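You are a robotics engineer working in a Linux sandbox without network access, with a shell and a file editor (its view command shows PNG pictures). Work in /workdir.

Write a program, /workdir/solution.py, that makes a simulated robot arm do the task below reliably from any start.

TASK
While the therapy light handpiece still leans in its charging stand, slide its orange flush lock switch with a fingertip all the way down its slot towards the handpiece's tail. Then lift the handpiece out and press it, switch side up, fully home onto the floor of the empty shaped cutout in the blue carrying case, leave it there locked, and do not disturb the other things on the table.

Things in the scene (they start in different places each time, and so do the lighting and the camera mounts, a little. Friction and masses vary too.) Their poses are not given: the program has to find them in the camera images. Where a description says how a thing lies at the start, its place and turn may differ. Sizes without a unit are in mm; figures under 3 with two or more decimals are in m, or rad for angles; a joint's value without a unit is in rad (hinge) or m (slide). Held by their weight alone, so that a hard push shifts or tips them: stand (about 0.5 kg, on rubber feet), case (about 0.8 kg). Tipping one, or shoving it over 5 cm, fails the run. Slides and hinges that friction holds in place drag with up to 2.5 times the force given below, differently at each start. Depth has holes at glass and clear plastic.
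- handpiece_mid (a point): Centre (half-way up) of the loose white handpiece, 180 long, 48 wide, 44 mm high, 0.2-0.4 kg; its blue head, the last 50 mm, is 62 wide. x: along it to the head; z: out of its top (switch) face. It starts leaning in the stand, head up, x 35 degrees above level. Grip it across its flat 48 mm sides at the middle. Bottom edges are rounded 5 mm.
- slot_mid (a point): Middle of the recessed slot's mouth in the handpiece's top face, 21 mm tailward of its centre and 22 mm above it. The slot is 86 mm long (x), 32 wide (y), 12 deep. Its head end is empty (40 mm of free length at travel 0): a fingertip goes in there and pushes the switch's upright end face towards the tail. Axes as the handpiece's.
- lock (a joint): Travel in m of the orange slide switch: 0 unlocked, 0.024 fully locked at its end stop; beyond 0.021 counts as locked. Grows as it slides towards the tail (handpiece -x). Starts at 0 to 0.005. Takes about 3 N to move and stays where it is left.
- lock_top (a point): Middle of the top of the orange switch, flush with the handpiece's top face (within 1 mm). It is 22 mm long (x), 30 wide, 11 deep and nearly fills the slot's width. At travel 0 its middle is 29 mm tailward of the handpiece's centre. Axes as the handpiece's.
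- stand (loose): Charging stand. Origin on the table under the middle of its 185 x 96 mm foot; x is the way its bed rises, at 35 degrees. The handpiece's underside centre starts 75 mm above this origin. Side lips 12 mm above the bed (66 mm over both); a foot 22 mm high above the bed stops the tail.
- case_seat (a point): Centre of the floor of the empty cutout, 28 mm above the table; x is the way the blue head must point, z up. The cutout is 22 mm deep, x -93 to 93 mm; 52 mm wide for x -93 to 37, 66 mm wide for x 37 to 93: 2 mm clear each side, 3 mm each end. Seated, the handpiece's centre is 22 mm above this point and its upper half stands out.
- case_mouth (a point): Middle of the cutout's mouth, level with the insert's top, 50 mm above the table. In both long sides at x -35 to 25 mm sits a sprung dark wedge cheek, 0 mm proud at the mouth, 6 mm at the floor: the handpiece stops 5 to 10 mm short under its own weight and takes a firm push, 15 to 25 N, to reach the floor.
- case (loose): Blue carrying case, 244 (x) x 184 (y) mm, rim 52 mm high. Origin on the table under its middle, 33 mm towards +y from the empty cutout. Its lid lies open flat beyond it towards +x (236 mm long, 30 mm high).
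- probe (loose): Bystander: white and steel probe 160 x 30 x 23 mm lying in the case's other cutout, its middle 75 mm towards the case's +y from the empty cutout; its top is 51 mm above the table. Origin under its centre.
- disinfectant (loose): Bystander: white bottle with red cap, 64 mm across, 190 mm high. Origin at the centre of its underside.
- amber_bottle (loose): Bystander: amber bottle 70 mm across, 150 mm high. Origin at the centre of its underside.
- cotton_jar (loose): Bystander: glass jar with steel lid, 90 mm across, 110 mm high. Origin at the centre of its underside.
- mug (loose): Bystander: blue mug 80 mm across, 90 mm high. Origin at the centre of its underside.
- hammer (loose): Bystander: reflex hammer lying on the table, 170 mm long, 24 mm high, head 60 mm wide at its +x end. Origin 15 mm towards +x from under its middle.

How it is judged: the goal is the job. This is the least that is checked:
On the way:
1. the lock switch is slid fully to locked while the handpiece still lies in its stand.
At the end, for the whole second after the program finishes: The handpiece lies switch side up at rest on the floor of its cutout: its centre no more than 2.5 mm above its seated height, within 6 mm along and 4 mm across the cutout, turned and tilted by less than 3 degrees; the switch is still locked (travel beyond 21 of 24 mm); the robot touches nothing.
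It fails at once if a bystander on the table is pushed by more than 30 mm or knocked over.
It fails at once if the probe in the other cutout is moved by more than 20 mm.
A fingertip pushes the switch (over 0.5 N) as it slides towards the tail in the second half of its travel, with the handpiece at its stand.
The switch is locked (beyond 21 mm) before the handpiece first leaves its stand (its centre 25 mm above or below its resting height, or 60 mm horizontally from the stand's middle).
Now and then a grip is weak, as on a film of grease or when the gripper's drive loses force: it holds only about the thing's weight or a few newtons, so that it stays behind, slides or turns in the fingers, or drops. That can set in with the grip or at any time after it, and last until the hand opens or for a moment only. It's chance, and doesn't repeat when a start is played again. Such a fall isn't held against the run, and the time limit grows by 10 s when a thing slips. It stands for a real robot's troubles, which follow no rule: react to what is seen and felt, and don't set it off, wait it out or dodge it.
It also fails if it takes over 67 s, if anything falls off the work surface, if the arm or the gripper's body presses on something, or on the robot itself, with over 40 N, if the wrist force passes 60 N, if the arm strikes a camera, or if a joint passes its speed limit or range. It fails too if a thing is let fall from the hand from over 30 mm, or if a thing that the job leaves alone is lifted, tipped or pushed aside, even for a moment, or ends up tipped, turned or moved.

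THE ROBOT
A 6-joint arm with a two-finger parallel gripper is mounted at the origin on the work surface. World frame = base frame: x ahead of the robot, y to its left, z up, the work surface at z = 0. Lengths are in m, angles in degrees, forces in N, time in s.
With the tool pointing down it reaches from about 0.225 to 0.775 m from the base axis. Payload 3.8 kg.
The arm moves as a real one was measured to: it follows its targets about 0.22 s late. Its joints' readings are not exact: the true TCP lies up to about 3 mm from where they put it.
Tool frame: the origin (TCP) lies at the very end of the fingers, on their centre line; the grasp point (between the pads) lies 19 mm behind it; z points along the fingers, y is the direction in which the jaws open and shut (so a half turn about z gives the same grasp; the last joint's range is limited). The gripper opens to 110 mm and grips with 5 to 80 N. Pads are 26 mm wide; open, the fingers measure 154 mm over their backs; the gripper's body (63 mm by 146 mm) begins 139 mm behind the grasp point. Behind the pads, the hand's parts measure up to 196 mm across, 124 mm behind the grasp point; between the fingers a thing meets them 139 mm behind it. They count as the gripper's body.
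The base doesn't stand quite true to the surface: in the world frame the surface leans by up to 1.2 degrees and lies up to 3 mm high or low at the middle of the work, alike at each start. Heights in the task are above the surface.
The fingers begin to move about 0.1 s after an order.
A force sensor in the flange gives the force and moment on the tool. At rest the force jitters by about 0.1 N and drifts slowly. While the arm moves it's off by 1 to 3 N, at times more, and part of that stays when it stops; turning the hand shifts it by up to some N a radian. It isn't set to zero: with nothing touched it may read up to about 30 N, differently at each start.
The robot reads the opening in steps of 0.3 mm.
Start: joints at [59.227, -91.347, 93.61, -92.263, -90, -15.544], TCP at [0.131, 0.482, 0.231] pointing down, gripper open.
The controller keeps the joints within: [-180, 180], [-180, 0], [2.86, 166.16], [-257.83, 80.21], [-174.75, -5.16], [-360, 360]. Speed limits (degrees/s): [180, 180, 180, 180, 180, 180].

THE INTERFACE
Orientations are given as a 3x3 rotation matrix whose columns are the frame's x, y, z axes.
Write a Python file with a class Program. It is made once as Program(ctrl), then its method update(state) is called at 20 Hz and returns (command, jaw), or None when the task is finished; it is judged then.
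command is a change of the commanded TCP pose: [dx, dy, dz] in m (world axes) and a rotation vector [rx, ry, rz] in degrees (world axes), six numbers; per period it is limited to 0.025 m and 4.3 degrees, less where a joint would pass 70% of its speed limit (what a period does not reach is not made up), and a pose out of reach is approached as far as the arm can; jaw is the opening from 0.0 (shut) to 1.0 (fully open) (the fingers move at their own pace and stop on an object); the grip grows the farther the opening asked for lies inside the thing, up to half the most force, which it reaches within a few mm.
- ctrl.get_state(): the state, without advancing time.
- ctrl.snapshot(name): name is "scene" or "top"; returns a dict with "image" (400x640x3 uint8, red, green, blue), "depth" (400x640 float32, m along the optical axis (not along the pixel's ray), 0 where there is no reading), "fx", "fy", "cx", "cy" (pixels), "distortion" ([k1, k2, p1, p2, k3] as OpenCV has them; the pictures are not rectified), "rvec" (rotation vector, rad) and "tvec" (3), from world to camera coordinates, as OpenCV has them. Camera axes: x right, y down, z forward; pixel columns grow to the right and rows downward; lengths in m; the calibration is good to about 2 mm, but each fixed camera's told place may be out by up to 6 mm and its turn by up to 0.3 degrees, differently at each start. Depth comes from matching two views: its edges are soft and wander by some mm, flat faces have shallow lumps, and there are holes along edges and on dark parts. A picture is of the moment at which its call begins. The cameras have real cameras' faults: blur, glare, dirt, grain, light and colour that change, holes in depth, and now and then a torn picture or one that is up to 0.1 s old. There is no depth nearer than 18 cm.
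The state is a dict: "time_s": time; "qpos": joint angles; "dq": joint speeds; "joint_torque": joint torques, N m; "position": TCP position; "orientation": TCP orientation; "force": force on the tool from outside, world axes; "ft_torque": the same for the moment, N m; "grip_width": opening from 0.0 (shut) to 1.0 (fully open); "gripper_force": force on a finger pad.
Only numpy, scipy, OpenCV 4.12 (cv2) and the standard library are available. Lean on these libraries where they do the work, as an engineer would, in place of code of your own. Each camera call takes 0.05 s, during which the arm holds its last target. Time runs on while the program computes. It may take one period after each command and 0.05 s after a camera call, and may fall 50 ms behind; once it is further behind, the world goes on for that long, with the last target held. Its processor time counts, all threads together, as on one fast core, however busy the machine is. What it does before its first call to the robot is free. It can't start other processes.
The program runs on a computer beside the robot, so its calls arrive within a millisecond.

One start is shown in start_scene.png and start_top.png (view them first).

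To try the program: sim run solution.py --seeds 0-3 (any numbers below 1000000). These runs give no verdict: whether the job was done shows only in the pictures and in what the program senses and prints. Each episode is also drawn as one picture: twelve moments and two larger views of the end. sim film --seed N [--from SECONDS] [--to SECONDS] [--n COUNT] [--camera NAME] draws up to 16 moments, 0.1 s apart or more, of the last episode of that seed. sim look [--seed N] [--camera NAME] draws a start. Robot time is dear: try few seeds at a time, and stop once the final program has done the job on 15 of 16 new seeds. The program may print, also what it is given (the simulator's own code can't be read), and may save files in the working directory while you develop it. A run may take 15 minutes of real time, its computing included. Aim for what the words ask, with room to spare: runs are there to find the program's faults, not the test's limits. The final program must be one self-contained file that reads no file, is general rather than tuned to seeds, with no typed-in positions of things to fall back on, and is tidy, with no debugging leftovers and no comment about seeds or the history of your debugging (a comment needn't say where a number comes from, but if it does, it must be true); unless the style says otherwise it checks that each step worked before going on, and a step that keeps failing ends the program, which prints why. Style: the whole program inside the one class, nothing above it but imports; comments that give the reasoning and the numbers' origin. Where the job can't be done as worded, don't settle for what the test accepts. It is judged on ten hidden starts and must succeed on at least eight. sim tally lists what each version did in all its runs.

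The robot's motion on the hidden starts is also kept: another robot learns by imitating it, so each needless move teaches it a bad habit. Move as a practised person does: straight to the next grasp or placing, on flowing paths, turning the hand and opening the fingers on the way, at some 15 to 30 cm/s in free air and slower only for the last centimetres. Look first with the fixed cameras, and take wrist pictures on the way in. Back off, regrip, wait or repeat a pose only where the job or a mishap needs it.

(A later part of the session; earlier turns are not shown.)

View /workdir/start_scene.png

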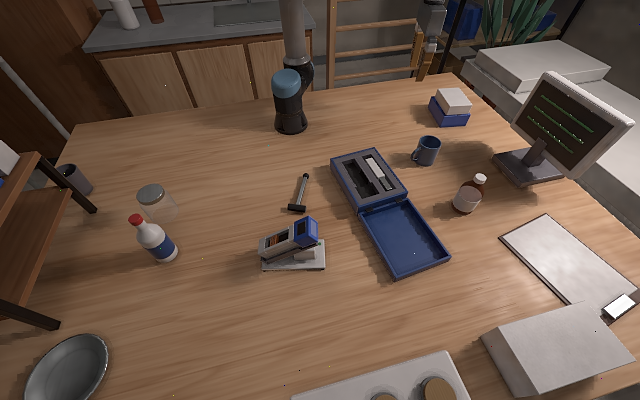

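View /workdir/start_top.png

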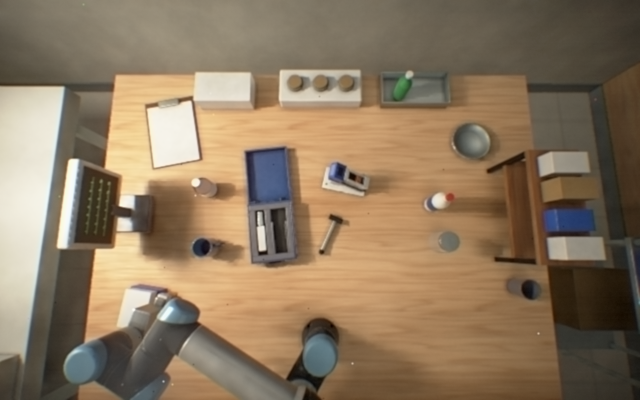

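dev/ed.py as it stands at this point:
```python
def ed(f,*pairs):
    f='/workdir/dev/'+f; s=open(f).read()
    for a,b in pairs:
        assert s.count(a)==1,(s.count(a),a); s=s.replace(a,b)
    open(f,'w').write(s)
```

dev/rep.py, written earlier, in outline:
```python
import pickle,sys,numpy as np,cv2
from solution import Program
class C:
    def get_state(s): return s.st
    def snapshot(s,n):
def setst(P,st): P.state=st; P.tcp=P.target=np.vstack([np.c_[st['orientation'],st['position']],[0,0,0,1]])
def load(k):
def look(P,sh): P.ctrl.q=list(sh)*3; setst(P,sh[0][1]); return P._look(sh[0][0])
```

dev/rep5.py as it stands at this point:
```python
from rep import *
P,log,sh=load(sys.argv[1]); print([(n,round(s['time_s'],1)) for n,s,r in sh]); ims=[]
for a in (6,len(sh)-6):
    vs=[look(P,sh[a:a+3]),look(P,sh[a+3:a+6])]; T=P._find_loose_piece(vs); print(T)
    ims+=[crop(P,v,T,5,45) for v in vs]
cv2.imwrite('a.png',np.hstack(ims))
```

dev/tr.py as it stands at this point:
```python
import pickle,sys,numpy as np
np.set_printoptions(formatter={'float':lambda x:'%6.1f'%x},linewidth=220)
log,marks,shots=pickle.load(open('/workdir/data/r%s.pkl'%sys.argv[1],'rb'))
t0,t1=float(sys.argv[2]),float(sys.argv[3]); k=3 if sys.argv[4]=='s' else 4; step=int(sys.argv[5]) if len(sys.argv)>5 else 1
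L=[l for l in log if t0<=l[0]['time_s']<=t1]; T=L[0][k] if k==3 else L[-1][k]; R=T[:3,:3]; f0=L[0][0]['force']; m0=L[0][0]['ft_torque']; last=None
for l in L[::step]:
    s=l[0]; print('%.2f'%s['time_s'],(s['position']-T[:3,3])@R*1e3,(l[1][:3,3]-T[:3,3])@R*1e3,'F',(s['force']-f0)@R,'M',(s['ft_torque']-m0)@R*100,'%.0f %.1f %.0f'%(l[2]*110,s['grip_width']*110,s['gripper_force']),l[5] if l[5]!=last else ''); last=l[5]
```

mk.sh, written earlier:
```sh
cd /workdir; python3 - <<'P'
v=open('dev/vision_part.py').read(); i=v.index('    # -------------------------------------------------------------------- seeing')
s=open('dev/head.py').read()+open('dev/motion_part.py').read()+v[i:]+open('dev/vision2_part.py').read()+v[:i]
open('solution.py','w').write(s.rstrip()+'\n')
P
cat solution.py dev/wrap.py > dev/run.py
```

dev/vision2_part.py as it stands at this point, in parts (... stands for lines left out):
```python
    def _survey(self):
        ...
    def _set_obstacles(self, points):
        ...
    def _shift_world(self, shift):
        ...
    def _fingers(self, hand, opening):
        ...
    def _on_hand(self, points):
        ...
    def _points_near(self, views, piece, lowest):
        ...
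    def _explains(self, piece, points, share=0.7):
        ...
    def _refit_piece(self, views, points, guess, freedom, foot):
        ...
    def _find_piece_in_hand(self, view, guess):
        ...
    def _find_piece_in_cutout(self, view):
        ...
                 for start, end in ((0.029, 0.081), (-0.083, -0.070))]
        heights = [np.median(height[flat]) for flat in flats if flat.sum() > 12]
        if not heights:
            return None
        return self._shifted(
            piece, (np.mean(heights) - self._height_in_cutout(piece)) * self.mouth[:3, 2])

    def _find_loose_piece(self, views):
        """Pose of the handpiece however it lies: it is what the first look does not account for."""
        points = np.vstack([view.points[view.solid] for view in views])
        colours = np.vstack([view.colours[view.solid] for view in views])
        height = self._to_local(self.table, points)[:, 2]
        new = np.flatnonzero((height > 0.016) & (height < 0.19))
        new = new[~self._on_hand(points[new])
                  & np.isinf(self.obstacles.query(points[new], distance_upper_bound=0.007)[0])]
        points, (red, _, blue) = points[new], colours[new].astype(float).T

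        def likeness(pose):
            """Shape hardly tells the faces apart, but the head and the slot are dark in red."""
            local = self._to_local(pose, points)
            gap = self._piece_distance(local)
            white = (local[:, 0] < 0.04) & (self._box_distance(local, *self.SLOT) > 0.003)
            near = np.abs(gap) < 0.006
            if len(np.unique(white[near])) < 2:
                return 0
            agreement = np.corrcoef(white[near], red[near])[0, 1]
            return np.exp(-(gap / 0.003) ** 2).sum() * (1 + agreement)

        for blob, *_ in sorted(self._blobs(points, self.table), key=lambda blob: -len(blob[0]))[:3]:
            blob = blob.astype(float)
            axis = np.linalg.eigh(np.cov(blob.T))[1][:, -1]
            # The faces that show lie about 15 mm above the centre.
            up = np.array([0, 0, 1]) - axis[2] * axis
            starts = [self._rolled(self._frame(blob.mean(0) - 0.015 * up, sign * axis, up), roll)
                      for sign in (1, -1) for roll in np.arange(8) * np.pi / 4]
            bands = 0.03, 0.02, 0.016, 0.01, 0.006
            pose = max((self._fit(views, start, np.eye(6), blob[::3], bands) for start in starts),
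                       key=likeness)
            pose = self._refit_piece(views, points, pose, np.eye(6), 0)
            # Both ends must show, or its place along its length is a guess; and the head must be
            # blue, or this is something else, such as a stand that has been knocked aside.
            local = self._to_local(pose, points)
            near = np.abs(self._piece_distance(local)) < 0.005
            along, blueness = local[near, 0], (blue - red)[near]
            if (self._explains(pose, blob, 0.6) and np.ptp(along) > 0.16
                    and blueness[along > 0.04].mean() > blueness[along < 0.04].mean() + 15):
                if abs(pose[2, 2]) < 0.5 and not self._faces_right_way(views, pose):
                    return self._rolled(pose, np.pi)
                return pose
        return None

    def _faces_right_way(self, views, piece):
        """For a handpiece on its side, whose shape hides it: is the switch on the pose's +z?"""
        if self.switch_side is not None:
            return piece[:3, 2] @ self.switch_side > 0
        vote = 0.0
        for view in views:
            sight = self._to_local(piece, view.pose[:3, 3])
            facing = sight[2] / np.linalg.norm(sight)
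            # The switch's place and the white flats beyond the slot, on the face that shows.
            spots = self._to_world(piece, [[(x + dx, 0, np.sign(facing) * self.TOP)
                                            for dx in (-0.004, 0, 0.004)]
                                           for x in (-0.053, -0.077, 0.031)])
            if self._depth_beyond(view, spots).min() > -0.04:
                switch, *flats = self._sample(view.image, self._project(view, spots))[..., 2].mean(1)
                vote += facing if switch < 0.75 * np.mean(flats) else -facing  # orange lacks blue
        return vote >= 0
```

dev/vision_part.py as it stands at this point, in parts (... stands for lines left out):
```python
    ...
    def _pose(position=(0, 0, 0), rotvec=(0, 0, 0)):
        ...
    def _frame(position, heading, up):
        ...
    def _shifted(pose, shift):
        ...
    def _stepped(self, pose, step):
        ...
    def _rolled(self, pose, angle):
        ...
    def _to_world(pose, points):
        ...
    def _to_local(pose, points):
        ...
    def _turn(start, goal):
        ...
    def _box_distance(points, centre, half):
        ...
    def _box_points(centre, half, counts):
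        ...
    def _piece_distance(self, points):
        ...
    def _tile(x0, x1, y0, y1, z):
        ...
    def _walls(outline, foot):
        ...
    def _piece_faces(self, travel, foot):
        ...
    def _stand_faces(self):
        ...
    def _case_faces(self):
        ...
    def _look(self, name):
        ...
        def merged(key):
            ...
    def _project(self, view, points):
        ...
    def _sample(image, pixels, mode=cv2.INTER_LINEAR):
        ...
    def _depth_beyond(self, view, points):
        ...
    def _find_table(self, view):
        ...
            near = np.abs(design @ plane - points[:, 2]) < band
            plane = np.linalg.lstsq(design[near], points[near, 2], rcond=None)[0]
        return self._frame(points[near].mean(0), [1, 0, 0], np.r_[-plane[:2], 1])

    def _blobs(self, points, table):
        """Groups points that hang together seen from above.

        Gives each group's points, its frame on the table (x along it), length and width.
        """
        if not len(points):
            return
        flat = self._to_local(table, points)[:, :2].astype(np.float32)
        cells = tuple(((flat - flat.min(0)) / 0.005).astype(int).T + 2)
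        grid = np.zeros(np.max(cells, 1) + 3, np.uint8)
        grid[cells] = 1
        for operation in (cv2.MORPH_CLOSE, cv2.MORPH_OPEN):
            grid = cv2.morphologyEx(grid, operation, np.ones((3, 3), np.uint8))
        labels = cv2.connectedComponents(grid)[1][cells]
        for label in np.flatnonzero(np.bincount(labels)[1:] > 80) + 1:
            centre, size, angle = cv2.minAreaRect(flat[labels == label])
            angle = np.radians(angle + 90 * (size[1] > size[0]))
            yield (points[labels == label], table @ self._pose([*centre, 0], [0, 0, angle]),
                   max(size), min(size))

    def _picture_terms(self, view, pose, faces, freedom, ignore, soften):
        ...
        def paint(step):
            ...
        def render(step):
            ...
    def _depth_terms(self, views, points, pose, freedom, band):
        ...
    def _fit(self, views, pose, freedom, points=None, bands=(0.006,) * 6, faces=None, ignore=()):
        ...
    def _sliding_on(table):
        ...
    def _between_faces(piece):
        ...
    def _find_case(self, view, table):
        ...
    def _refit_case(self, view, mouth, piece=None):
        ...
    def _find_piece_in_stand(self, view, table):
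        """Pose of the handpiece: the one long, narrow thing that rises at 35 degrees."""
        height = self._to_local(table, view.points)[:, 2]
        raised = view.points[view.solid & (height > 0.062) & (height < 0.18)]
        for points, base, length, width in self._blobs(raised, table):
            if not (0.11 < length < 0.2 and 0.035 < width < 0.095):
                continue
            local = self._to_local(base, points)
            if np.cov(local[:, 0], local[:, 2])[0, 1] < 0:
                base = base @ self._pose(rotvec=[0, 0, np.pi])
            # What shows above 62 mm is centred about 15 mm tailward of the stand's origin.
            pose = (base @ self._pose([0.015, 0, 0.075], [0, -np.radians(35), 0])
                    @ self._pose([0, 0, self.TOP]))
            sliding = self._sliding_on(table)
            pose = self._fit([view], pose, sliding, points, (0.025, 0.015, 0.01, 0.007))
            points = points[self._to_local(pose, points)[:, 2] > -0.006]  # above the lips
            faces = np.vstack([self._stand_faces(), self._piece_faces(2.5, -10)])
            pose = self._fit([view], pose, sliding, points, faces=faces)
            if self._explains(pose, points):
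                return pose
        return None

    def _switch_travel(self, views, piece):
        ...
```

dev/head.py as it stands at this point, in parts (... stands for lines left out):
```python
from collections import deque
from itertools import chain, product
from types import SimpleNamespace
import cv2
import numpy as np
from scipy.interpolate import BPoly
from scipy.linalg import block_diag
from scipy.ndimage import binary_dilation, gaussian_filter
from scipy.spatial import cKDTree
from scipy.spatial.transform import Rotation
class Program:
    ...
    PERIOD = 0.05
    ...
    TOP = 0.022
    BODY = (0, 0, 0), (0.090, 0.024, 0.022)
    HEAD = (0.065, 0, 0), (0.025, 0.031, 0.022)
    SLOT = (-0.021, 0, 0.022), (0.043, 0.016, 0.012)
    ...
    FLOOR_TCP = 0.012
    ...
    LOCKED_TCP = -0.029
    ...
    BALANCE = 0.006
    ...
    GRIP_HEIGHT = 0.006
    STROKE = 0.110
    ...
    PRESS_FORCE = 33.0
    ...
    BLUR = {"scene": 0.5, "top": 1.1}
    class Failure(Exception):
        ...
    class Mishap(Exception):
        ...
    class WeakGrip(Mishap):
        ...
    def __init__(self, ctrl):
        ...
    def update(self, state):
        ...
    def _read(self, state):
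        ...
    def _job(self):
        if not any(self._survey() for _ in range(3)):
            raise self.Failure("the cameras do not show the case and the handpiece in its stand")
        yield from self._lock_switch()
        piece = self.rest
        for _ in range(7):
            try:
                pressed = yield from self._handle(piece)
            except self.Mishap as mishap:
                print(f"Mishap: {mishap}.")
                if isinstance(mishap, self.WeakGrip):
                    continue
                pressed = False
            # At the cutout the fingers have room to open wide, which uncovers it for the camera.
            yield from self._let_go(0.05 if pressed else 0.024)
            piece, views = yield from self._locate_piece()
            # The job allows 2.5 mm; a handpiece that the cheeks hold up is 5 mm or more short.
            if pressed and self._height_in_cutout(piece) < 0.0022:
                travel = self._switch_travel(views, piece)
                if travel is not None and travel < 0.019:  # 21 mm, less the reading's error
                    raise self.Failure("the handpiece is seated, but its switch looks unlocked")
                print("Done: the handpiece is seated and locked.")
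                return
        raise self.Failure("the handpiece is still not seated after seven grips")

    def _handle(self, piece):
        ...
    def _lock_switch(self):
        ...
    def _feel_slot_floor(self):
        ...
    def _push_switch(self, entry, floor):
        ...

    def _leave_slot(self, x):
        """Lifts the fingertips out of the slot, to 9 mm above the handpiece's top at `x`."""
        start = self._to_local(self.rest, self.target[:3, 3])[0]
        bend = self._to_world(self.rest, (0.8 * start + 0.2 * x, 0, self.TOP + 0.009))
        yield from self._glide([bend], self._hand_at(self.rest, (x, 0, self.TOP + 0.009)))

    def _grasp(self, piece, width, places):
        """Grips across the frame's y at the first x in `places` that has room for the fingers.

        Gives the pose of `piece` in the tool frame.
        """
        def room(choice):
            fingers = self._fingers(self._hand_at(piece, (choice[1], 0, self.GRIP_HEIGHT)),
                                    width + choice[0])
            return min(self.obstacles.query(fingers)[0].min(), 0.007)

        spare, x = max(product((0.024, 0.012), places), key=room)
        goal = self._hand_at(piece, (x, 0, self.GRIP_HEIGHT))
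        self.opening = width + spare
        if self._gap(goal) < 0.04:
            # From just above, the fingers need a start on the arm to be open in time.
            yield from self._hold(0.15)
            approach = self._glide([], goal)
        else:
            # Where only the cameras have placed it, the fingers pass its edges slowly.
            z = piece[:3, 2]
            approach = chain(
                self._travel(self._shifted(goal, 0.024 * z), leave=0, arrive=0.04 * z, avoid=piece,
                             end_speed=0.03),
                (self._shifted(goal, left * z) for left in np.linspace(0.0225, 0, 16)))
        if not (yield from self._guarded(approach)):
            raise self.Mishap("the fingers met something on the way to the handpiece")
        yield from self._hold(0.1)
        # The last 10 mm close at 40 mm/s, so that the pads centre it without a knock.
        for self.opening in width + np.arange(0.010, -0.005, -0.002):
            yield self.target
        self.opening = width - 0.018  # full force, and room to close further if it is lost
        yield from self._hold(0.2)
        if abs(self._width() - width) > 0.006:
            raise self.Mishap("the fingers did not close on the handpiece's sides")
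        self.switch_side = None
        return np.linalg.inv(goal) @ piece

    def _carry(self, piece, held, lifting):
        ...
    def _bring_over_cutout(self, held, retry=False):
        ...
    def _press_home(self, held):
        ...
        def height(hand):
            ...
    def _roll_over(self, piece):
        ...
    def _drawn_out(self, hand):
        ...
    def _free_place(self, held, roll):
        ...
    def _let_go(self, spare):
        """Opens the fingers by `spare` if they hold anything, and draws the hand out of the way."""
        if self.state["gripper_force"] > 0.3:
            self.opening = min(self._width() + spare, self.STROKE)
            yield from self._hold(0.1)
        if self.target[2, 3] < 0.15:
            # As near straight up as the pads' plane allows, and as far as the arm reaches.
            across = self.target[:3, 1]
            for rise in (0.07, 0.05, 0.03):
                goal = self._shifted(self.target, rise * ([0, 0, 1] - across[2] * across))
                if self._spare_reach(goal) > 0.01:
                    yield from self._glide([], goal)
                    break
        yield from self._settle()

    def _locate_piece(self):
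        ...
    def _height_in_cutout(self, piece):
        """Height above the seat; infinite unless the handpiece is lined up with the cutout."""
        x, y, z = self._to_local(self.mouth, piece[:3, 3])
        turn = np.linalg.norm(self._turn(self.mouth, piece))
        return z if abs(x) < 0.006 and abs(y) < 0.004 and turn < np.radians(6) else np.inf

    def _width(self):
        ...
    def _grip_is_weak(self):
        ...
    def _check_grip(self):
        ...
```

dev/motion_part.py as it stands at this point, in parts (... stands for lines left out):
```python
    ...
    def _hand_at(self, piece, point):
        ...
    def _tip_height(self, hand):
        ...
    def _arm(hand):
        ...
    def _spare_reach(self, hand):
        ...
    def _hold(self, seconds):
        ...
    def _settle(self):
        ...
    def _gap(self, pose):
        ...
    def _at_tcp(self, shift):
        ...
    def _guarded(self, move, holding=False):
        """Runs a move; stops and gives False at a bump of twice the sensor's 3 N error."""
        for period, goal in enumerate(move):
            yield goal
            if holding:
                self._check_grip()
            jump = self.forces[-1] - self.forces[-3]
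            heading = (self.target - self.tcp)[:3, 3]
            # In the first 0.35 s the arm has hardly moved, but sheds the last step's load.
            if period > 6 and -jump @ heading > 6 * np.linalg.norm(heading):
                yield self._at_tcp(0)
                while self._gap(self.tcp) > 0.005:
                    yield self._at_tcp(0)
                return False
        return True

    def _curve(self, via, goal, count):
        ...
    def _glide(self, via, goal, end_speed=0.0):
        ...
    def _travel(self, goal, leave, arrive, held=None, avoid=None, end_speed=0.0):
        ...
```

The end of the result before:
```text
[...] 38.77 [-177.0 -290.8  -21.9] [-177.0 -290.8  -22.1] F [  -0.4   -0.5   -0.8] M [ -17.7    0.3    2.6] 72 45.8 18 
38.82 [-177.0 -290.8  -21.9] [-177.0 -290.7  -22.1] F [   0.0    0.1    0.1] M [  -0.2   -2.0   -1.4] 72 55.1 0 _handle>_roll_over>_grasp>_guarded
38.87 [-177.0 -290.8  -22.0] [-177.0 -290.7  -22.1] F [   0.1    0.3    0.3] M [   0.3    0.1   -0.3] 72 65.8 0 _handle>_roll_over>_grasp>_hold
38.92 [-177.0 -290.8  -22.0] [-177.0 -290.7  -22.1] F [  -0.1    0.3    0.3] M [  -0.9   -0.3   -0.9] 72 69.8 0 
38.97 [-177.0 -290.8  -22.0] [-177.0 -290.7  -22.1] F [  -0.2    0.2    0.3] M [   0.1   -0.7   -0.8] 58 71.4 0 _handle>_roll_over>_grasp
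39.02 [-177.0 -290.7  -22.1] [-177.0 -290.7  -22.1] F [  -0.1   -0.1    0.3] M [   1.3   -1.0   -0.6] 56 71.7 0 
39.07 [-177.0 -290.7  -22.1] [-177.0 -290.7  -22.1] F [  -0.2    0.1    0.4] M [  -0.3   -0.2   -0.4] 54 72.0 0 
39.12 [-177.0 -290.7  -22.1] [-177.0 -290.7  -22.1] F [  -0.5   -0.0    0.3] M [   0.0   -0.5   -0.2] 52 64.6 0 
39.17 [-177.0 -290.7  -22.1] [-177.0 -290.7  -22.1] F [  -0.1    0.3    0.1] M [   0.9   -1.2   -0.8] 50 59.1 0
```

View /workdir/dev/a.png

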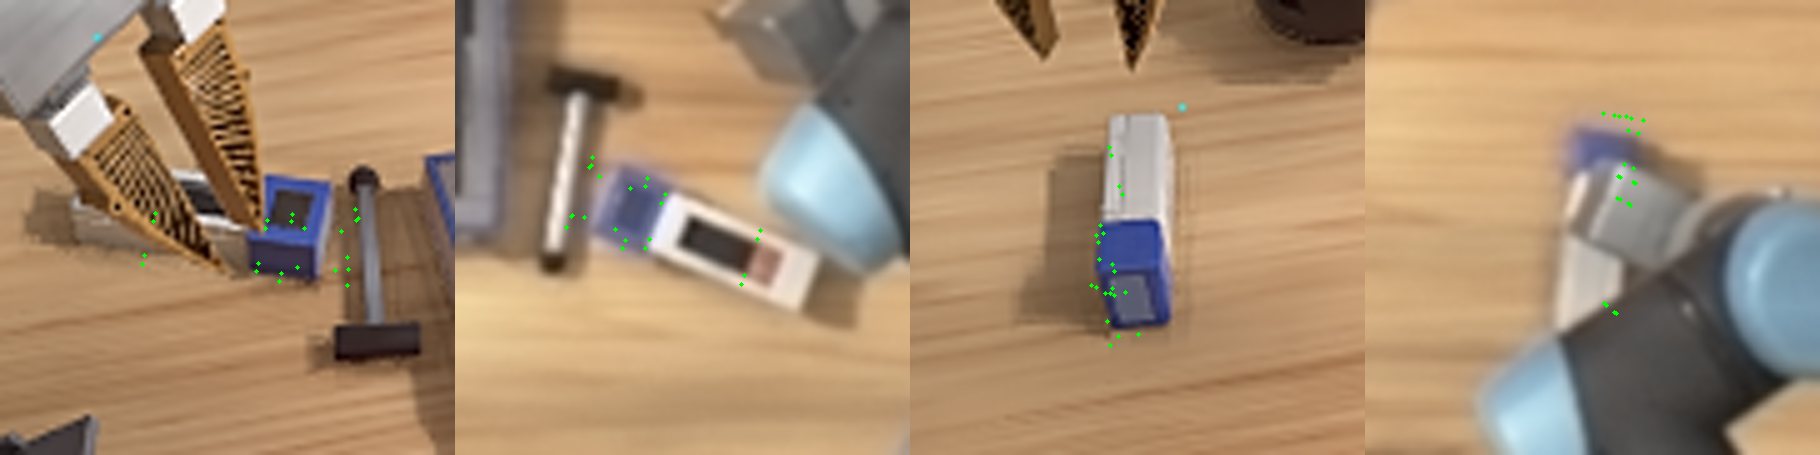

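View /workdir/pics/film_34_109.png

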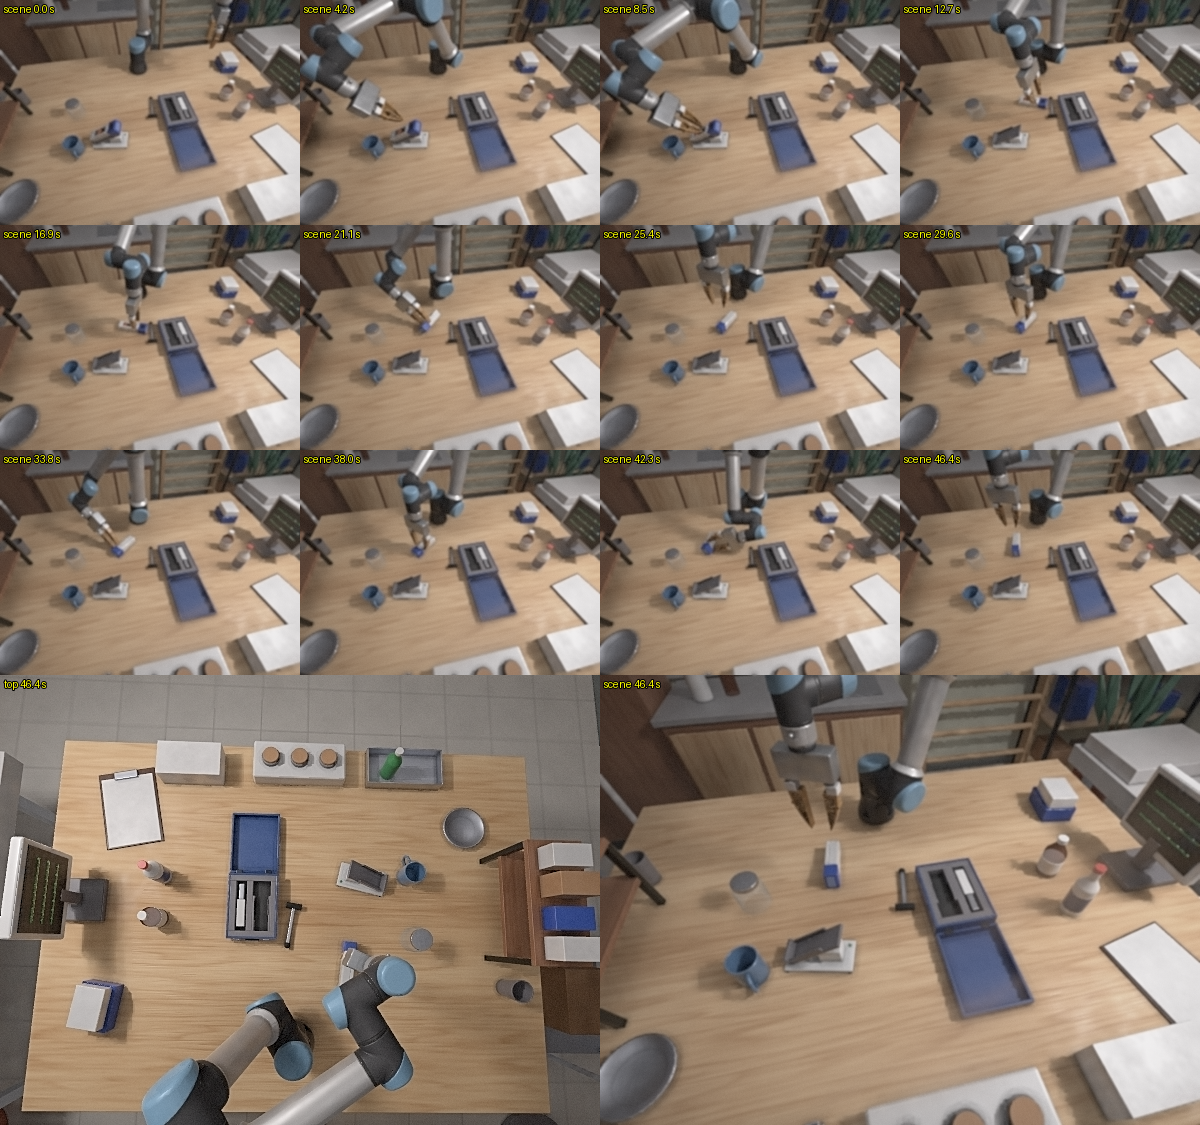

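```bash
cd /workdir/dev; python3 - <<'E'
from ed import ed
s=open('vision2_part.py').read(); a=s.index("    def _find_loose_piece(")
s=s[:a]+'''    def _find_loose_piece(self, views):
        """Pose of the handpiece however it lies: it is what the first look does not account for."""
        points = np.vstack([view.points[view.solid] for view in views]).astype(float)
        red, _, blue = np.vstack([view.colours[view.solid] for view in views]).astype(float).T
        height = self._to_local(self.table, points)[:, 2]
        new = np.flatnonzero((height > 0.016) & (height < 0.19))
        new = new[~self._on_hand(points[new])
                  & np.isinf(self.obstacles.query(points[new], distance_upper_bound=0.007)[0])]
        points, blueness = points[new], (blue - red)[new]
        blobs = [members for members, *_ in self._blobs(points, self.table)]
        for members in sorted(blobs, key=np.sum, reverse=True)[:3]:
            blob = points[members]
            fits = [self._fit(views, start, np.eye(6), blob[::2], (0.015, 0.012, 0.009, 0.006))
                    for start in self._rough_poses(blob, blueness[members])]
            if not fits:
                continue
            pose = max(fits, key=lambda fit: self._likeness(views, blob, fit))
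            vote = self._switch_side_vote(views, pose)
            if vote != 0 and self._explains(pose, blob, 0.6):
                pose = pose if vote > 0 else self._rolled(pose, np.pi)
                return self._refit_piece(views, blob, pose, np.eye(6), 0)
        return None

    def _rough_poses(self, blob, blueness):
        """Poses at eight rolls about a blob's axis; none unless it is long with one blue end."""
        line = self._frame(blob.mean(0), [0, 0, 1], np.linalg.eigh(np.cov(blob.T))[1][:, -1])
        along = self._to_local(line, blob)[:, 2]
        # The end faces seldom show in depth, so the change from white to blue fixes x.
        order = np.argsort(along)
        excess = np.cumsum(blueness[order] - blueness.mean())
        cut = np.abs(excess).argmax()
        contrast = -excess[cut] * (1 / (cut + 1) + 1 / (len(blob) - cut))
        if abs(contrast) < 15 or not 0.14 < np.ptp(along) < 0.22:
            return
        x = np.sign(contrast) * line[:3, 2]
        centre = self._to_world(line, [0, 0, along[order[cut]]]) - 0.04 * x
        for roll in np.arange(8) * np.pi / 4:
            pose = self._rolled(self._frame(centre, x, line[:3, 0]), roll)
            local = self._to_local(pose, blob)
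            low, high = np.percentile(local[local[:, 0] < 0.041, 1:], (3, 97), axis=0)
            # Faces that look upward lie on the outermost points; upright ones straddle them.
            upward = np.where(np.abs(pose[2, 1:3]) > 0.3, np.sign(pose[2, 1:3]), 0)
            middle = (low + high) / 2 + upward * ((high - low) / 2 - self.BODY[1][1:])
            yield pose @ self._pose([0, *middle])

    def _likeness(self, views, blob, piece):
        """Share of a blob on the handpiece's faces, less the share of it where nothing can be."""
        on_faces = np.exp(-(self._piece_distance(self._to_local(piece, blob)) / 0.003) ** 2).mean()
        inside = self._to_world(piece, self.piece_points * [0.97, 0.9, 0.87])  # 3 mm in
        absent = self._to_local(self.table, inside)[:, 2] < 0
        for view in views:
            absent |= self._depth_beyond(view, inside) > 0.008
        return on_faces - absent.mean()

    def _switch_side_vote(self, views, piece):
        """Positive if the switch is on the pose's +z face, negative if on -z, 0 if out of sight."""
        if self.switch_side is not None and abs(piece[2, 2]) < 0.5:
            return piece[:3, 2] @ self.switch_side
        vote = 0.0
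        for view in views:
            sight = self._to_local(piece, view.pose[:3, 3])
            facing = sight[2] / np.linalg.norm(sight)
            # The switch's place and the white flats beyond the slot, on the face that shows.
            spots = self._to_world(piece, [[(x + dx, 0, np.sign(facing) * self.TOP)
                                            for dx in (-0.003, 0, 0.003)]
                                           for x in (-0.053, -0.077, 0.031)])
            if self._depth_beyond(view, spots).min() > -0.04:
                switch, *flats = self._sample(view.image, self._project(view, spots))[..., 2].mean(1)
                vote += facing if switch < 0.75 * np.mean(flats) else -facing  # orange lacks blue
        return vote

'''
open('vision2_part.py','w').write(s)
ed('vision_part.py',("Gives each group's points, its","Gives each group's mask, its"),("yield (points[labels == label], table","yield (labels == label, table"),
("        for points, base, length, width in self._blobs(raised, table):\n","        for members, base, length, width in self._blobs(raised, table):\n"),
("            local = self._to_local(base, points)\n","            points = raised[members]\n            local = self._to_local(base, points)\n"))
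ed('head.py',("        if abs(self._width() - width) > 0.006:","        if abs(self._width() + 0.0025 - width) > 0.003:  # the pads give by 2.5 mm, as measured"))
E
sh mk.sh; cd /workdir/dev; cat > syn.py <<'E'
from rep import *
import time
rng=np.random.default_rng(0)
def paste(P,n,r,T):
    cam=P.camera_fix[n]@np.linalg.inv(P._pose(r['tvec'],r['rvec'])); d=P.rays[n]@cam[:3,:3].T@T[:3,:3]; o=P._to_local(T,cam[:3,3])+rng.normal(0,.001,3)
    t0=-(d@o)/(d*d).sum(2); m=np.linalg.norm(o+d*t0[...,None],axis=2)<.11; dd=d[m]; L=np.linalg.norm(dd,axis=1); t=t0[m]-.12
    sw=lambda q:P._box_distance(q,(-.053,0,.0165),(.011,.015,.0055)); f=lambda q:np.minimum(P._piece_distance(q),sw(q))
    for i in range(70): t=np.minimum(t+f(o+dd*t[:,None])/L,5)
    q=o+dd*t[:,None]; hit=(f(q)<3e-4)&((t<r['depth'][m])|(r['depth'][m]==0)); N=(f(q[:,None]+1e-4*np.eye(3))-f(q)[:,None])/1e-4
    c=np.tile([205.,200,195],(len(q),1)); c[q[:,0]>.04]=55,70,150; c[(abs(q[:,0]+.021)<.043)&(abs(q[:,1])<.016)&(abs(q[:,2]-.01)<.001)]=45
    c[(abs(q[:,0]-.065)<.014)&(abs(q[:,1])<.018)&(q[:,2]>.02)]=50; c[sw(q)<4e-4]=190,100,60; c*=(.65+.35*(N@T[2,:3]).clip(0,1))[:,None]
    M=np.zeros(m.shape,bool); M[m]=hit; im=r['image'].copy(); de=r['depth'].copy(); im[M]=c[hit]; de[M]=t[hit]
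    im=cv2.GaussianBlur(im,(0,0),P.BLUR[n]); w=(de>0).astype('f4'); b=cv2.GaussianBlur(de,(0,0),.9)/np.maximum(cv2.GaussianBlur(w,(0,0),.9),1e-3)
    D=cv2.dilate(M.astype('u1'),np.ones((3,3)))>0; de[D]=(b+rng.normal(0,.0015,de.shape)+cv2.GaussianBlur(rng.normal(0,.01,de.shape),(0,0),2.5))[D]
    return dict(r,image=im,depth=de)
ok=0;n=0
for k in ('34820','92424','43572'):
    P,log,sh=load(k); P._set_obstacles(np.vstack([P.obstacles.data,P._to_world(P.rest,P._box_points((0,0,0),(.095,.034,.026),(30,12,9)))]))
    for i in range(24):
        while 1:
            q=i%4; tilt=i>=16
            T=P.table.copy(); T[:3,3]=P._to_world(P.table,np.r_[P._to_local(P.table,np.r_[rng.uniform(.28,.68),rng.uniform(-.25,.25),0])[:2],.029 if q%2 else .022])
            T=T@P._pose([0,0,.03*tilt],[0,0,rng.uniform(0,6.3)])@P._pose(rotvec=[0,-.054*(q%2)+tilt*rng.uniform(-.25,.25),0]); T=P._rolled(T,q*np.pi/2+tilt*rng.uniform(-.5,.5))
            if P.obstacles.query(P._to_world(T,P.piece_points))[0].min()>.012: break
        vs=[look(P,[(a,b,paste(P,a,r,T))]) for a,b,r in (sh[0],sh[3])]; t=time.process_time(); E=P._find_loose_piece(vs); t=time.process_time()-t; n+=1
        if E is None: print(k,i,'none',T[:2,3]); continue
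        d=np.linalg.inv(T)@E; e=d[:3,3]*1e3; a=np.degrees(P._turn(np.eye(4),d))
        if abs(e).max()<5 and abs(a).max()<8: ok+=1
        else: print(k,i,q,e,a,T[:2,3],'%.2f'%t)
print(ok,n)
E
OMP_NUM_THREADS=1 python3 syn.py; python3 rep5.py 25573; python3 - <<'E'
from rep import *
for k in ('23013','00068','60955'):
    P,log,sh=load(k); vs=[look(P,sh[6:9]),look(P,sh[9:12])]; T=P._find_loose_piece(vs)
    print(k,None if T is None else (T[:3,3],T[2,:3],P._to_local(P.rest,T[:3,3])*1e3,np.degrees(P._turn(P.rest,T))))
E
```

View /workdir/dev/a.png

```text
34820 19 3 [-0.92 -3.36 -4.51] [-86.1    4.07   0.18] [0.29 0.18] 0.03
92424 7 3 [0.74 0.16 0.12] [-178.58   -0.16    0.46] [ 0.55 -0.1 ] 0.04
92424 9 1 [ 0.73  0.03 -1.33] [-178.12    1.03   -2.02] [ 0.61 -0.1 ] 0.04
92424 20 0 [-1.33  1.92 -5.3 ] [90.94  3.36 -0.92] [ 0.5  -0.06] 0.04
43572 13 1 [ 1.52 -0.83  0.51] [178.76   0.38  -2.29] [0.34 0.21] 0.03
67 72
[('scene', 0.0), ('scene', 0.1), ('scene', 0.1), ('top', 0.1), ('top', 0.2), ('top', 0.2), ('scene', 11.3), ('scene', 11.4), ('scene', 11.4), ('top', 11.4), ('top', 11.5), ('top', 11.5), ('scene', 15.8), ('scene', 44.7), ('scene', 44.8), ('scene', 44.8), ('top', 44.8), ('top', 44.9), ('top', 44.9)]
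[[ 0.37 -0.93 -0.03  0.37]
 [ 0.93  0.37  0.01 -0.09]
 [ 0.   -0.03  1.    0.02]
 [ 0.    0.    0.    1.  ]]
[[ 0.99 -0.06 -0.1   0.27]
 [-0.09  0.01 -1.   -0.19]
 [ 0.06  1.    0.    0.02]
 [ 0.    0.    0.    1.  ]]
23013 (array([ 0.52, -0.21,  0.09]), array([ 0.59, -0.  ,  0.81]), array([-0.75, -0.38, -0.39]), array([0.32, 0.6 , 0.04]))
00068 (array([0.61, 0.03, 0.02]), array([0.01, 0.  , 1.  ]), array([-266.83,   74.2 ,  100.26]), array([-34.86,   5.96, -40.29]))
60955 None
```

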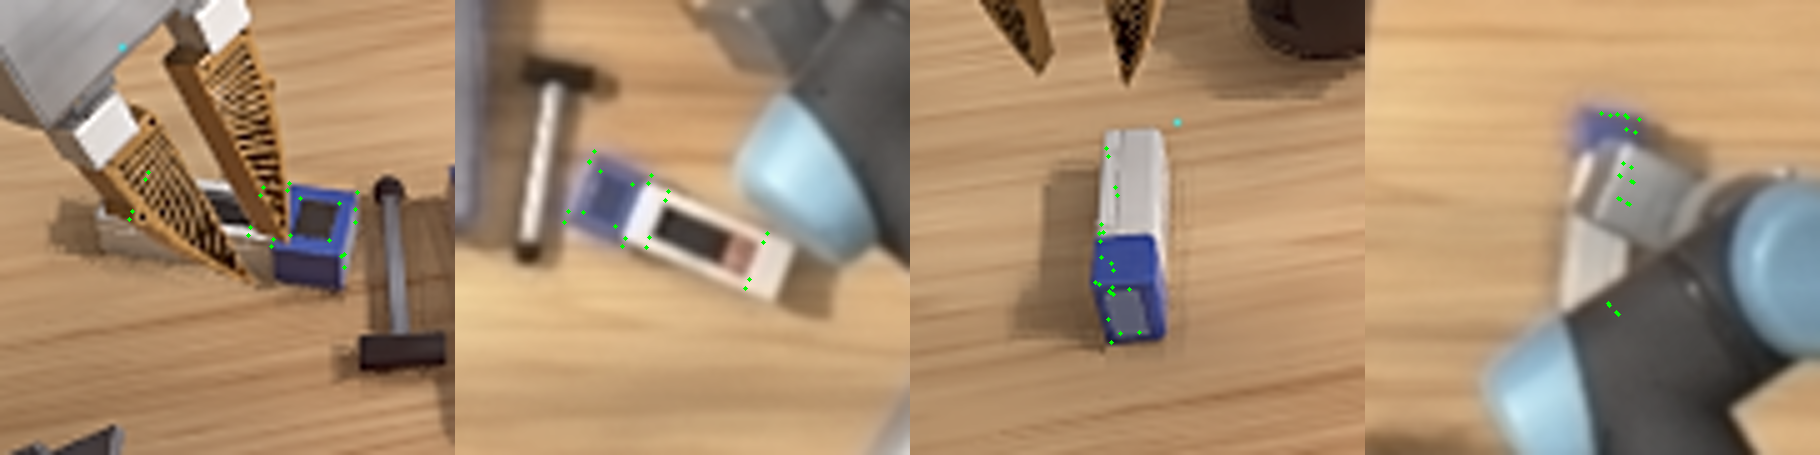

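```bash
cd /workdir/dev; python3 - <<'E'
from ed import ed
ed('head.py',("        return z if abs(x) < 0.006 and abs(y) < 0.004","        # The cutout's clearance, plus 3 or 4 mm for the errors of two fits.\n        return z if abs(x) < 0.007 and abs(y) < 0.005"))
E
sh mk.sh; cd /workdir
(cat dev/run.py dev/inj_drop.py; echo FRAC=0.07) > dev/inj.py; sim run dev/inj.py --seeds 109
(cat dev/run.py dev/inj_drop.py; echo FRAC=0.55) > dev/inj.py; sim run dev/inj.py --seeds 110
(cat dev/run.py dev/inj_drop.py; echo FRAC=0.8) > dev/inj.py; sim run dev/inj.py --seeds 200
```

```text
seed 109: ran (21.34 s, 0.29 s of it while the program computed)
  peaks (forces smoothed over 0.04 s; joint_speed as a share of its limit): {'wrist_N': 32.92, 'joint_speed': 0.54}
  printed:
    7.67 slid 23.6
    7.67 felt world [ 0.13  0.47 -1.87] local [-0.69  0.   -1.8 ] rest [ 0.6  -0.26] 79 case [0.49 0.13]
    10.42 INJECT drop
    Mishap: the handpiece slipped out of the fingers.
    11.47 located [ -61.04 -233.41  -28.73] [-0.67 -0.76 53.25] up [ 0.02 -0.03  1.  ] 0.024000000000000004
    16.59 inhand [-0.39  0.57  0.17] [ 0.  0. -0.]
    19.94 located [0.17 0.28 0.46] [-0.    0.08 -0.  ] up [0.02 0.01 1.  ] 0.023500000000000004
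    Done: the handpiece is seated and locked.
    key 25573 end 19.89
seed 109 drawn, picture: /workdir/pics/film_43_109.png
1 run
seed 110: ran (54.86 s, 1.16 s of it while the program computed)
  peaks (forces smoothed over 0.04 s; joint_speed as a share of its limit): {'wrist_N': 32.78, 'joint_speed': 0.55}
  printed:
    7.18 slid 21.9
    7.18 felt world [-0.05  0.05  3.46] local [2.05 0.   2.79] rest [ 0.63 -0.25] 78 case [0.61 0.16]
    10.85 INJECT drop
    Mishap: the handpiece slipped out of the fingers.
    12.05 located [   2.66 -138.27  -11.18] [-89.69   0.54   7.13] up [-0.06 -1.    0.01] None
    21.02 located [-333.88  -24.07  -27.43] [-175.41   -3.05    1.38] up [ 0.01 -0.08 -1.  ] None
    29.08 located [-315.32  -31.51  -27.88] [161.46  78.71   0.04] up [ 0.01  0.02 -1.  ] None
    37.07 located [-345.63  -28.56  -20.8 ] [88.75 25.05 30.07] up [ 0.08  1.   -0.01] 0.027500000000000007
    44.69 located [-344.21  -25.13  -28.44] [-0.43  0.18 34.83] up [ 0.01 -0.01  1.  ] 0.022500000000000003
    49.95 inhand [-2.3   3.22 -1.14] [ 0. -0.  0.]
    53.40 located [ 1.21 -0.77 -0.08] [ 0.   -1.04 -0.  ] up [0.04 0.01 1.  ] None
    Done: the handpiece is seated and locked.
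    key 92424 end 53.35
seed 110 drawn, picture: /workdir/pics/film_44_110.png
1 run
seed 200: stopped at 14.41 s: the force at the wrist passed 60 N (14.41 s, 0.32 s of it while the program computed)
  peaks (forces smoothed over 0.04 s; joint_speed as a share of its limit): {'wrist_N': 61.43, 'joint_speed': 0.33}
  printed:
    6.83 slid 22.8
    6.83 felt world [ 0.61  0.97 -1.41] local [ 0.1  -0.   -1.81] rest [0.66 0.1 ] 59 case [ 0.58 -0.22]
    10.43 INJECT drop
    Mishap: the handpiece slipped out of the fingers.
    12.22 located [-0.96  2.51  9.95] [34.83 -0.84  2.09] up [0.04 0.58 0.82] 0.025500000000000005
    Mishap: the fingers met something on the way to the handpiece.
seed 200 drawn, picture: /workdir/pics/film_45_200.png
1 run
```

```bash
cd /workdir/dev; python3 - <<'E'
from ed import ed
s=open('head.py').read(); a=s.index("    def _grasp("); b=s.index("        self.opening = width + spare")
s=s[:a]+'''    def _choose_grip(self, piece, width, places):
        """The first grip whose fingers have room, or else the least crowded one.

        In a tight spot the fingers open less, go to another x in `places`, grip 5 mm higher, or
        stand 15 degrees more upright, which rolls the handpiece as they close. Gives the TCP's
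        pose, the opening, and the handpiece's pose once it is gripped.
        """
        nearby = self.obstacles.data[self.obstacles.query_ball_point(piece[:3, 3], 0.12)]
        upright = np.clip(-np.arctan2(piece[2, 1], piece[2, 2]), *np.radians((-15, 15)))
        grips = []
        for roll, higher, place, spare in product((0, upright), (0, 0.005), places, (0.024, 0.012)):
            gripped = self._rolled(piece, roll)
            hand = self._hand_at(gripped, (place, 0, self.GRIP_HEIGHT + higher))
            opening = width + max(spare, 0.006 + 0.044 * abs(roll))
            x, y, z = self._to_local(hand, nearby).T
            out = abs(y) - opening / 2
            hits = np.sum((abs(x) < 0.016) & (z < 0.004) & (out > -0.002) & (out < 0.006 - 0.42 * z))
            grips.append((max(hits, 3), hand, opening, gripped))  # three may be stray points
        return min(grips, key=lambda grip: grip[0])[1:]

    def _grasp(self, piece, width, places):
        """Grips the faces `width` apart along the pose's y; gives that pose in the tool frame."""
        goal, self.opening, piece = self._choose_grip(piece, width, places)
'''+s[b+len("        self.opening = width + spare\n"):]
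open('head.py','w').write(s)
ed('head.py',("end_speed=0.03),","end_speed=0.02),"),("np.linspace(0.0225, 0, 16)","np.linspace(0.023, 0, 24)"),
('''        if self.state["gripper_force"] > 0.3:
            self.opening = min(''','''        if self._width() > self.opening + 0.005:
            self.opening = min('''),("0.05 if pressed else 0.024","0.05 if pressed else 0.014"))
ed('motion_part.py',('''                yield self._at_tcp(0)
                while self._gap(self.tcp) > 0.005:
                    yield self._at_tcp(0)
''','''                back = self._at_tcp(-0.003 * heading / np.linalg.norm(heading))
                while self._gap(back) > 1e-4:
                    yield back
'''))
E
sh mk.sh; cd /workdir/dev; python3 - <<'E'
from rep import *
import glob
for f in glob.glob('../data/r*.pkl'):
    P,log,sh=load(f[-9:-4]); h,o,g=P._choose_grip(P.rest,.048,(.006,.02)); print(P._to_local(P.rest,h[:3,3])*1e3,round(o,3),end=';')
P,log,sh=load('92424'); print([(n,round(s['time_s'],1)) for n,s,r in sh])
v=look(P,sh[6:9]); T=P.mouth@P._pose([.0027,-.138,-.011],np.radians([-89.7,.5,7.1])); cv2.imwrite('b.png',crop(P,v,T))
E
cd ..; python3 dev/tr.py 92424 23.3 28.5 m 3;  sim film --seed 110 --from 25.9 --to 28.1 --n 12 --camera scene; cp pics/$(ls -t pics | head -1) dev/a.png
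(cat dev/run.py dev/inj_drop.py; echo FRAC=0.8) > dev/inj.py; sim run dev/inj.py --seeds 200
```

View /workdir/dev/a.png

View /workdir/dev/b.png

```text
[6. 0. 6.] 0.072;[6. 0. 6.] 0.072;[ 6. -0.  6.] 0.072;[ 6. -0.  6.] 0.072;[ 6. -0.  6.] 0.072;[6. 0. 6.] 0.072;[ 6. -0.  6.] 0.072;[ 6. -0.  6.] 0.072;[ 6. -0.  6.] 0.072;[ 6. -0.  6.] 0.072;[6. 0. 6.] 0.072;[6. 0. 6.] 0.072;[6. 0. 6.] 0.072;[6. 0. 6.] 0.072;[6. 0. 6.] 0.072;[6. 0. 6.] 0.072;[6. 0. 6.] 0.072;[ 6. -0.  6.] 0.072;[6. 0. 6.] 0.072;[ 6. -0.  6.] 0.072;[6. 0. 6.] 0.072;[ 6. -0.  6.] 0.072;[('scene', 0.0), ('scene', 0.1), ('scene', 0.1), ('top', 0.1), ('top', 0.2), ('top', 0.2), ('scene', 11.7), ('scene', 11.8), ('scene', 11.8), ('scene', 11.8), ('scene', 11.9), ('scene', 11.9), ('top', 11.9), ('scene', 49.9), ('scene', 50.0), ('scene', 50.0), ('scene', 53.4), ('scene', 53.4), ('scene', 53.4)]
23.33 [-313.8  -24.0  -20.2] [-313.8  -23.8  -21.7] F [   0.0    0.0    0.0] M [   0.0    0.0    0.0] 54 72.0 0 _handle>_roll_over>_grasp
23.48 [-313.8  -23.9  -21.3] [-313.8  -23.8  -21.7] F [  -0.1    0.3    0.3] M [  -0.4   -1.4   -0.2] 48 55.7 0 
23.63 [-313.8  -23.8  -21.6] [-313.8  -23.8  -21.7] F [  -0.2    1.8    0.7] M [  44.5    3.4   -1.3] 30 49.2 1 _handle>_roll_over>_grasp>_hold
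23.78 [-313.8  -23.8  -21.7] [-313.8  -23.8  -21.7] F [  -0.5    0.7    2.5] M [  28.2   19.4   -4.7] 30 44.9 40 
23.98 [-313.7  -23.9  -21.6] [-313.7  -24.1  -15.4] F [   0.3    0.3    0.2] M [  -5.0   -9.9   -4.7] 30 44.9 40 _handle>_roll_over>_carry
24.13 [-314.1  -23.9  -19.2] [-313.7  -24.6   -2.7] F [   0.0   -0.1   -4.2] M [ -12.1   -4.2    1.6] 30 44.6 40 
24.28 [-314.3  -24.8  -11.1] [-313.6  -24.9    5.1] F [   0.5   -1.1   -3.3] M [  -5.5   -7.0    1.1] 30 44.6 40 
24.43 [-315.7  -25.7   -3.5] [-313.7  -25.3   11.3] F [   0.0    0.5   -3.1] M [  52.3   13.2    6.7] 30 44.6 40 
24.58 [-316.6  -26.7    2.9] [-313.9  -25.6   17.2] F [   1.2   -0.1   -1.1] M [ 114.4   46.1   12.6] 30 44.6 40 
24.73 [-317.0  -27.7    8.9] [-314.5  -26.3   23.1] F [   0.8   -0.0   -1.6] M [ 172.6   79.9   16.9] 30 44.6 40 
24.88 [-317.3  -28.9   14.8] [-316.3  -27.3   18.6] F [   1.4    0.0   -0.3] M [ 223.2  119.2   17.1] 30 44.6 40 
25.03 [-318.1  -30.1   16.6] [-316.7  -27.5    9.3] F [   1.0    1.5    1.1] M [ 265.8  164.1   15.2] 30 44.6 40 
25.18 [-318.5  -31.0   12.2] [-316.7  -27.5   -1.8] F [   1.1    2.2    1.7] M [ 303.3  211.0   10.2] 30 44.6 40 
25.33 [-317.9  -29.6    4.0] [-316.7  -27.5   -5.5] F [   0.9    3.0    0.3] M [ 336.5  253.4    5.9] 30 44.6 40 
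25.48 [-317.3  -28.2   -2.3] [-316.7  -27.5   -5.5] F [   1.2    2.7    0.6] M [ 335.1  262.3    5.2] 30 44.6 40 _handle>_roll_over>_carry>_guarded
25.63 [-317.1  -27.8   -4.8] [-316.7  -27.5   -6.7] F [   1.5    2.8    1.5] M [ 329.7  261.8    5.8] 30 44.6 40 _handle>_roll_over
25.78 [-317.0  -27.6   -6.0] [-316.7  -27.5   -8.5] F [   1.0    2.6    1.5] M [ 325.2  258.8    7.0] 30 44.6 40 
25.93 [-316.9  -27.6   -7.5] [-316.7  -27.5  -10.3] F [   1.1    2.4    1.8] M [ 326.1  260.3    5.1] 30 44.6 40 
26.08 [-316.6  -27.6   -8.8] [-316.8  -27.6   -8.5] F [  -1.3    2.9   11.8] M [  68.0  119.8  -49.9] 57 44.6 40 _handle>_roll_over>_hold
26.23 [-316.6  -27.5   -8.9] [-316.8  -27.6   -8.5] F [   0.6    2.7    5.5] M [ 227.6  206.4    3.9] 57 51.4 0 
26.38 [-316.9  -27.6   -8.8] [-318.3  -25.3   -8.5] F [   0.8    2.8    3.8] M [ 258.4  223.8    4.4] 57 56.3 1 _handle>_roll_over>_glide
26.53 [-317.6  -26.7   -8.7] [-326.2  -13.0   -8.5] F [   1.6    1.8    3.9] M [ 252.0  222.4    0.8] 57 56.6 1 
26.68 [-321.6  -20.3   -8.8] [-335.9    2.3   -8.5] F [   2.0    1.1    3.8] M [ 252.3  222.4    2.2] 57 56.6 1 
26.83 [-329.2   -7.7   -9.1] [-341.8   11.5   -8.5] F [   2.0    1.7    3.2] M [ 263.4  229.6    1.5] 57 56.6 1 
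26.98 [-336.6    3.9   -9.0] [-343.8   14.5   -8.5] F [   1.7    2.6    3.2] M [ 266.0  233.2    1.2] 57 56.6 1 
27.13 [-341.3   10.9   -8.7] [-343.8   14.5   -1.9] F [   1.3    2.2    2.7] M [ 269.1  233.8    2.5] 57 56.6 1 
27.28 [-343.2   13.4   -5.9] [-343.8   14.5   17.6] F [   1.3    2.5    2.5] M [ 272.6  235.6    2.2] 57 56.6 1 
27.43 [-343.7   14.2    5.4] [-343.8   14.5   39.5] F [   1.1    3.1    1.6] M [ 262.5  227.5    2.8] 57 56.6 0 
27.58 [-343.9   14.0   24.0] [-343.8   14.5   56.3] F [   0.5    2.5    4.1] M [ 223.4  191.9    8.3] 57 56.6 0 
27.73 [-344.8   12.5   41.7] [-343.8   14.5   71.1] F [   1.4    1.2    4.7] M [ 196.8  163.9    8.4] 57 56.6 0 
27.88 [-345.7   11.5   56.6] [-343.8   14.5   85.9] F [   2.5    1.0    3.7] M [ 169.5  133.4    7.2] 57 56.6 0 
28.03 [-346.2   11.4   70.7] [-343.8   14.5  102.6] F [   2.7    0.5    2.7] M [ 133.5   98.2    5.6] 57 56.6 0 
28.18 [-346.5   11.6   85.9] [-343.8   14.5  124.5] F [   3.3    1.3    1.4] M [  95.5   65.7    0.3] 57 56.6 0 
28.33 [-346.1   12.2  105.3] [-343.8   14.5  141.0] F [   3.5   -2.1    1.3] M [  45.4   26.4   -3.8] 57 56.6 0 
28.48 [-344.4   13.2  126.1] [-343.8   14.5  149.8] F [   3.6   -1.9    0.4] M [  23.9   12.5   -7.2] 57 56.6 0 
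picture: /workdir/pics/part_4_110.png
seed 200: ran (33.26 s, 0.31 s of it while the program computed)
  peaks (forces smoothed over 0.04 s; joint_speed as a share of its limit): {'wrist_N': 39.89, 'joint_speed': 0.33}
  printed:
    6.83 slid 22.8
    6.83 felt world [ 0.61  0.97 -1.41] local [ 0.1  -0.   -1.81] rest [0.66 0.1 ] 59 case [ 0.58 -0.22]
    10.43 INJECT drop
    Mishap: the handpiece slipped out of the fingers.
    12.22 located [-0.96  2.51  9.95] [34.83 -0.84  2.09] up [0.04 0.58 0.82] 0.025500000000000005
    16.16 inhand [ 0.03  2.23 -0.96] [-0. -0. -0.]
    19.06 located [ 0.63 -1.21  4.18] [ 0.   -0.92  0.  ] up [0.04 0.01 1.  ] 0.024500000000000004
    23.36 located [ 1.26 -0.51  3.14] [ 0.   -0.93 -0.  ] up [0.04 0.01 1.  ] 0.025500000000000005
    27.61 located [1.   0.25 2.33] [ 0.   -0.69  0.  ] up [0.03 0.01 1.  ] 0.025000000000000005
    31.86 located [1.35 1.09 1.89] [ 0.   -0.74  0.  ] up [0.03 0.01 1.  ] 0.025500000000000005
    Done: the handpiece is seated and locked.
    key 34820 end 31.81
seed 200 drawn, picture: /workdir/pics/film_46_200.png
1 run
```

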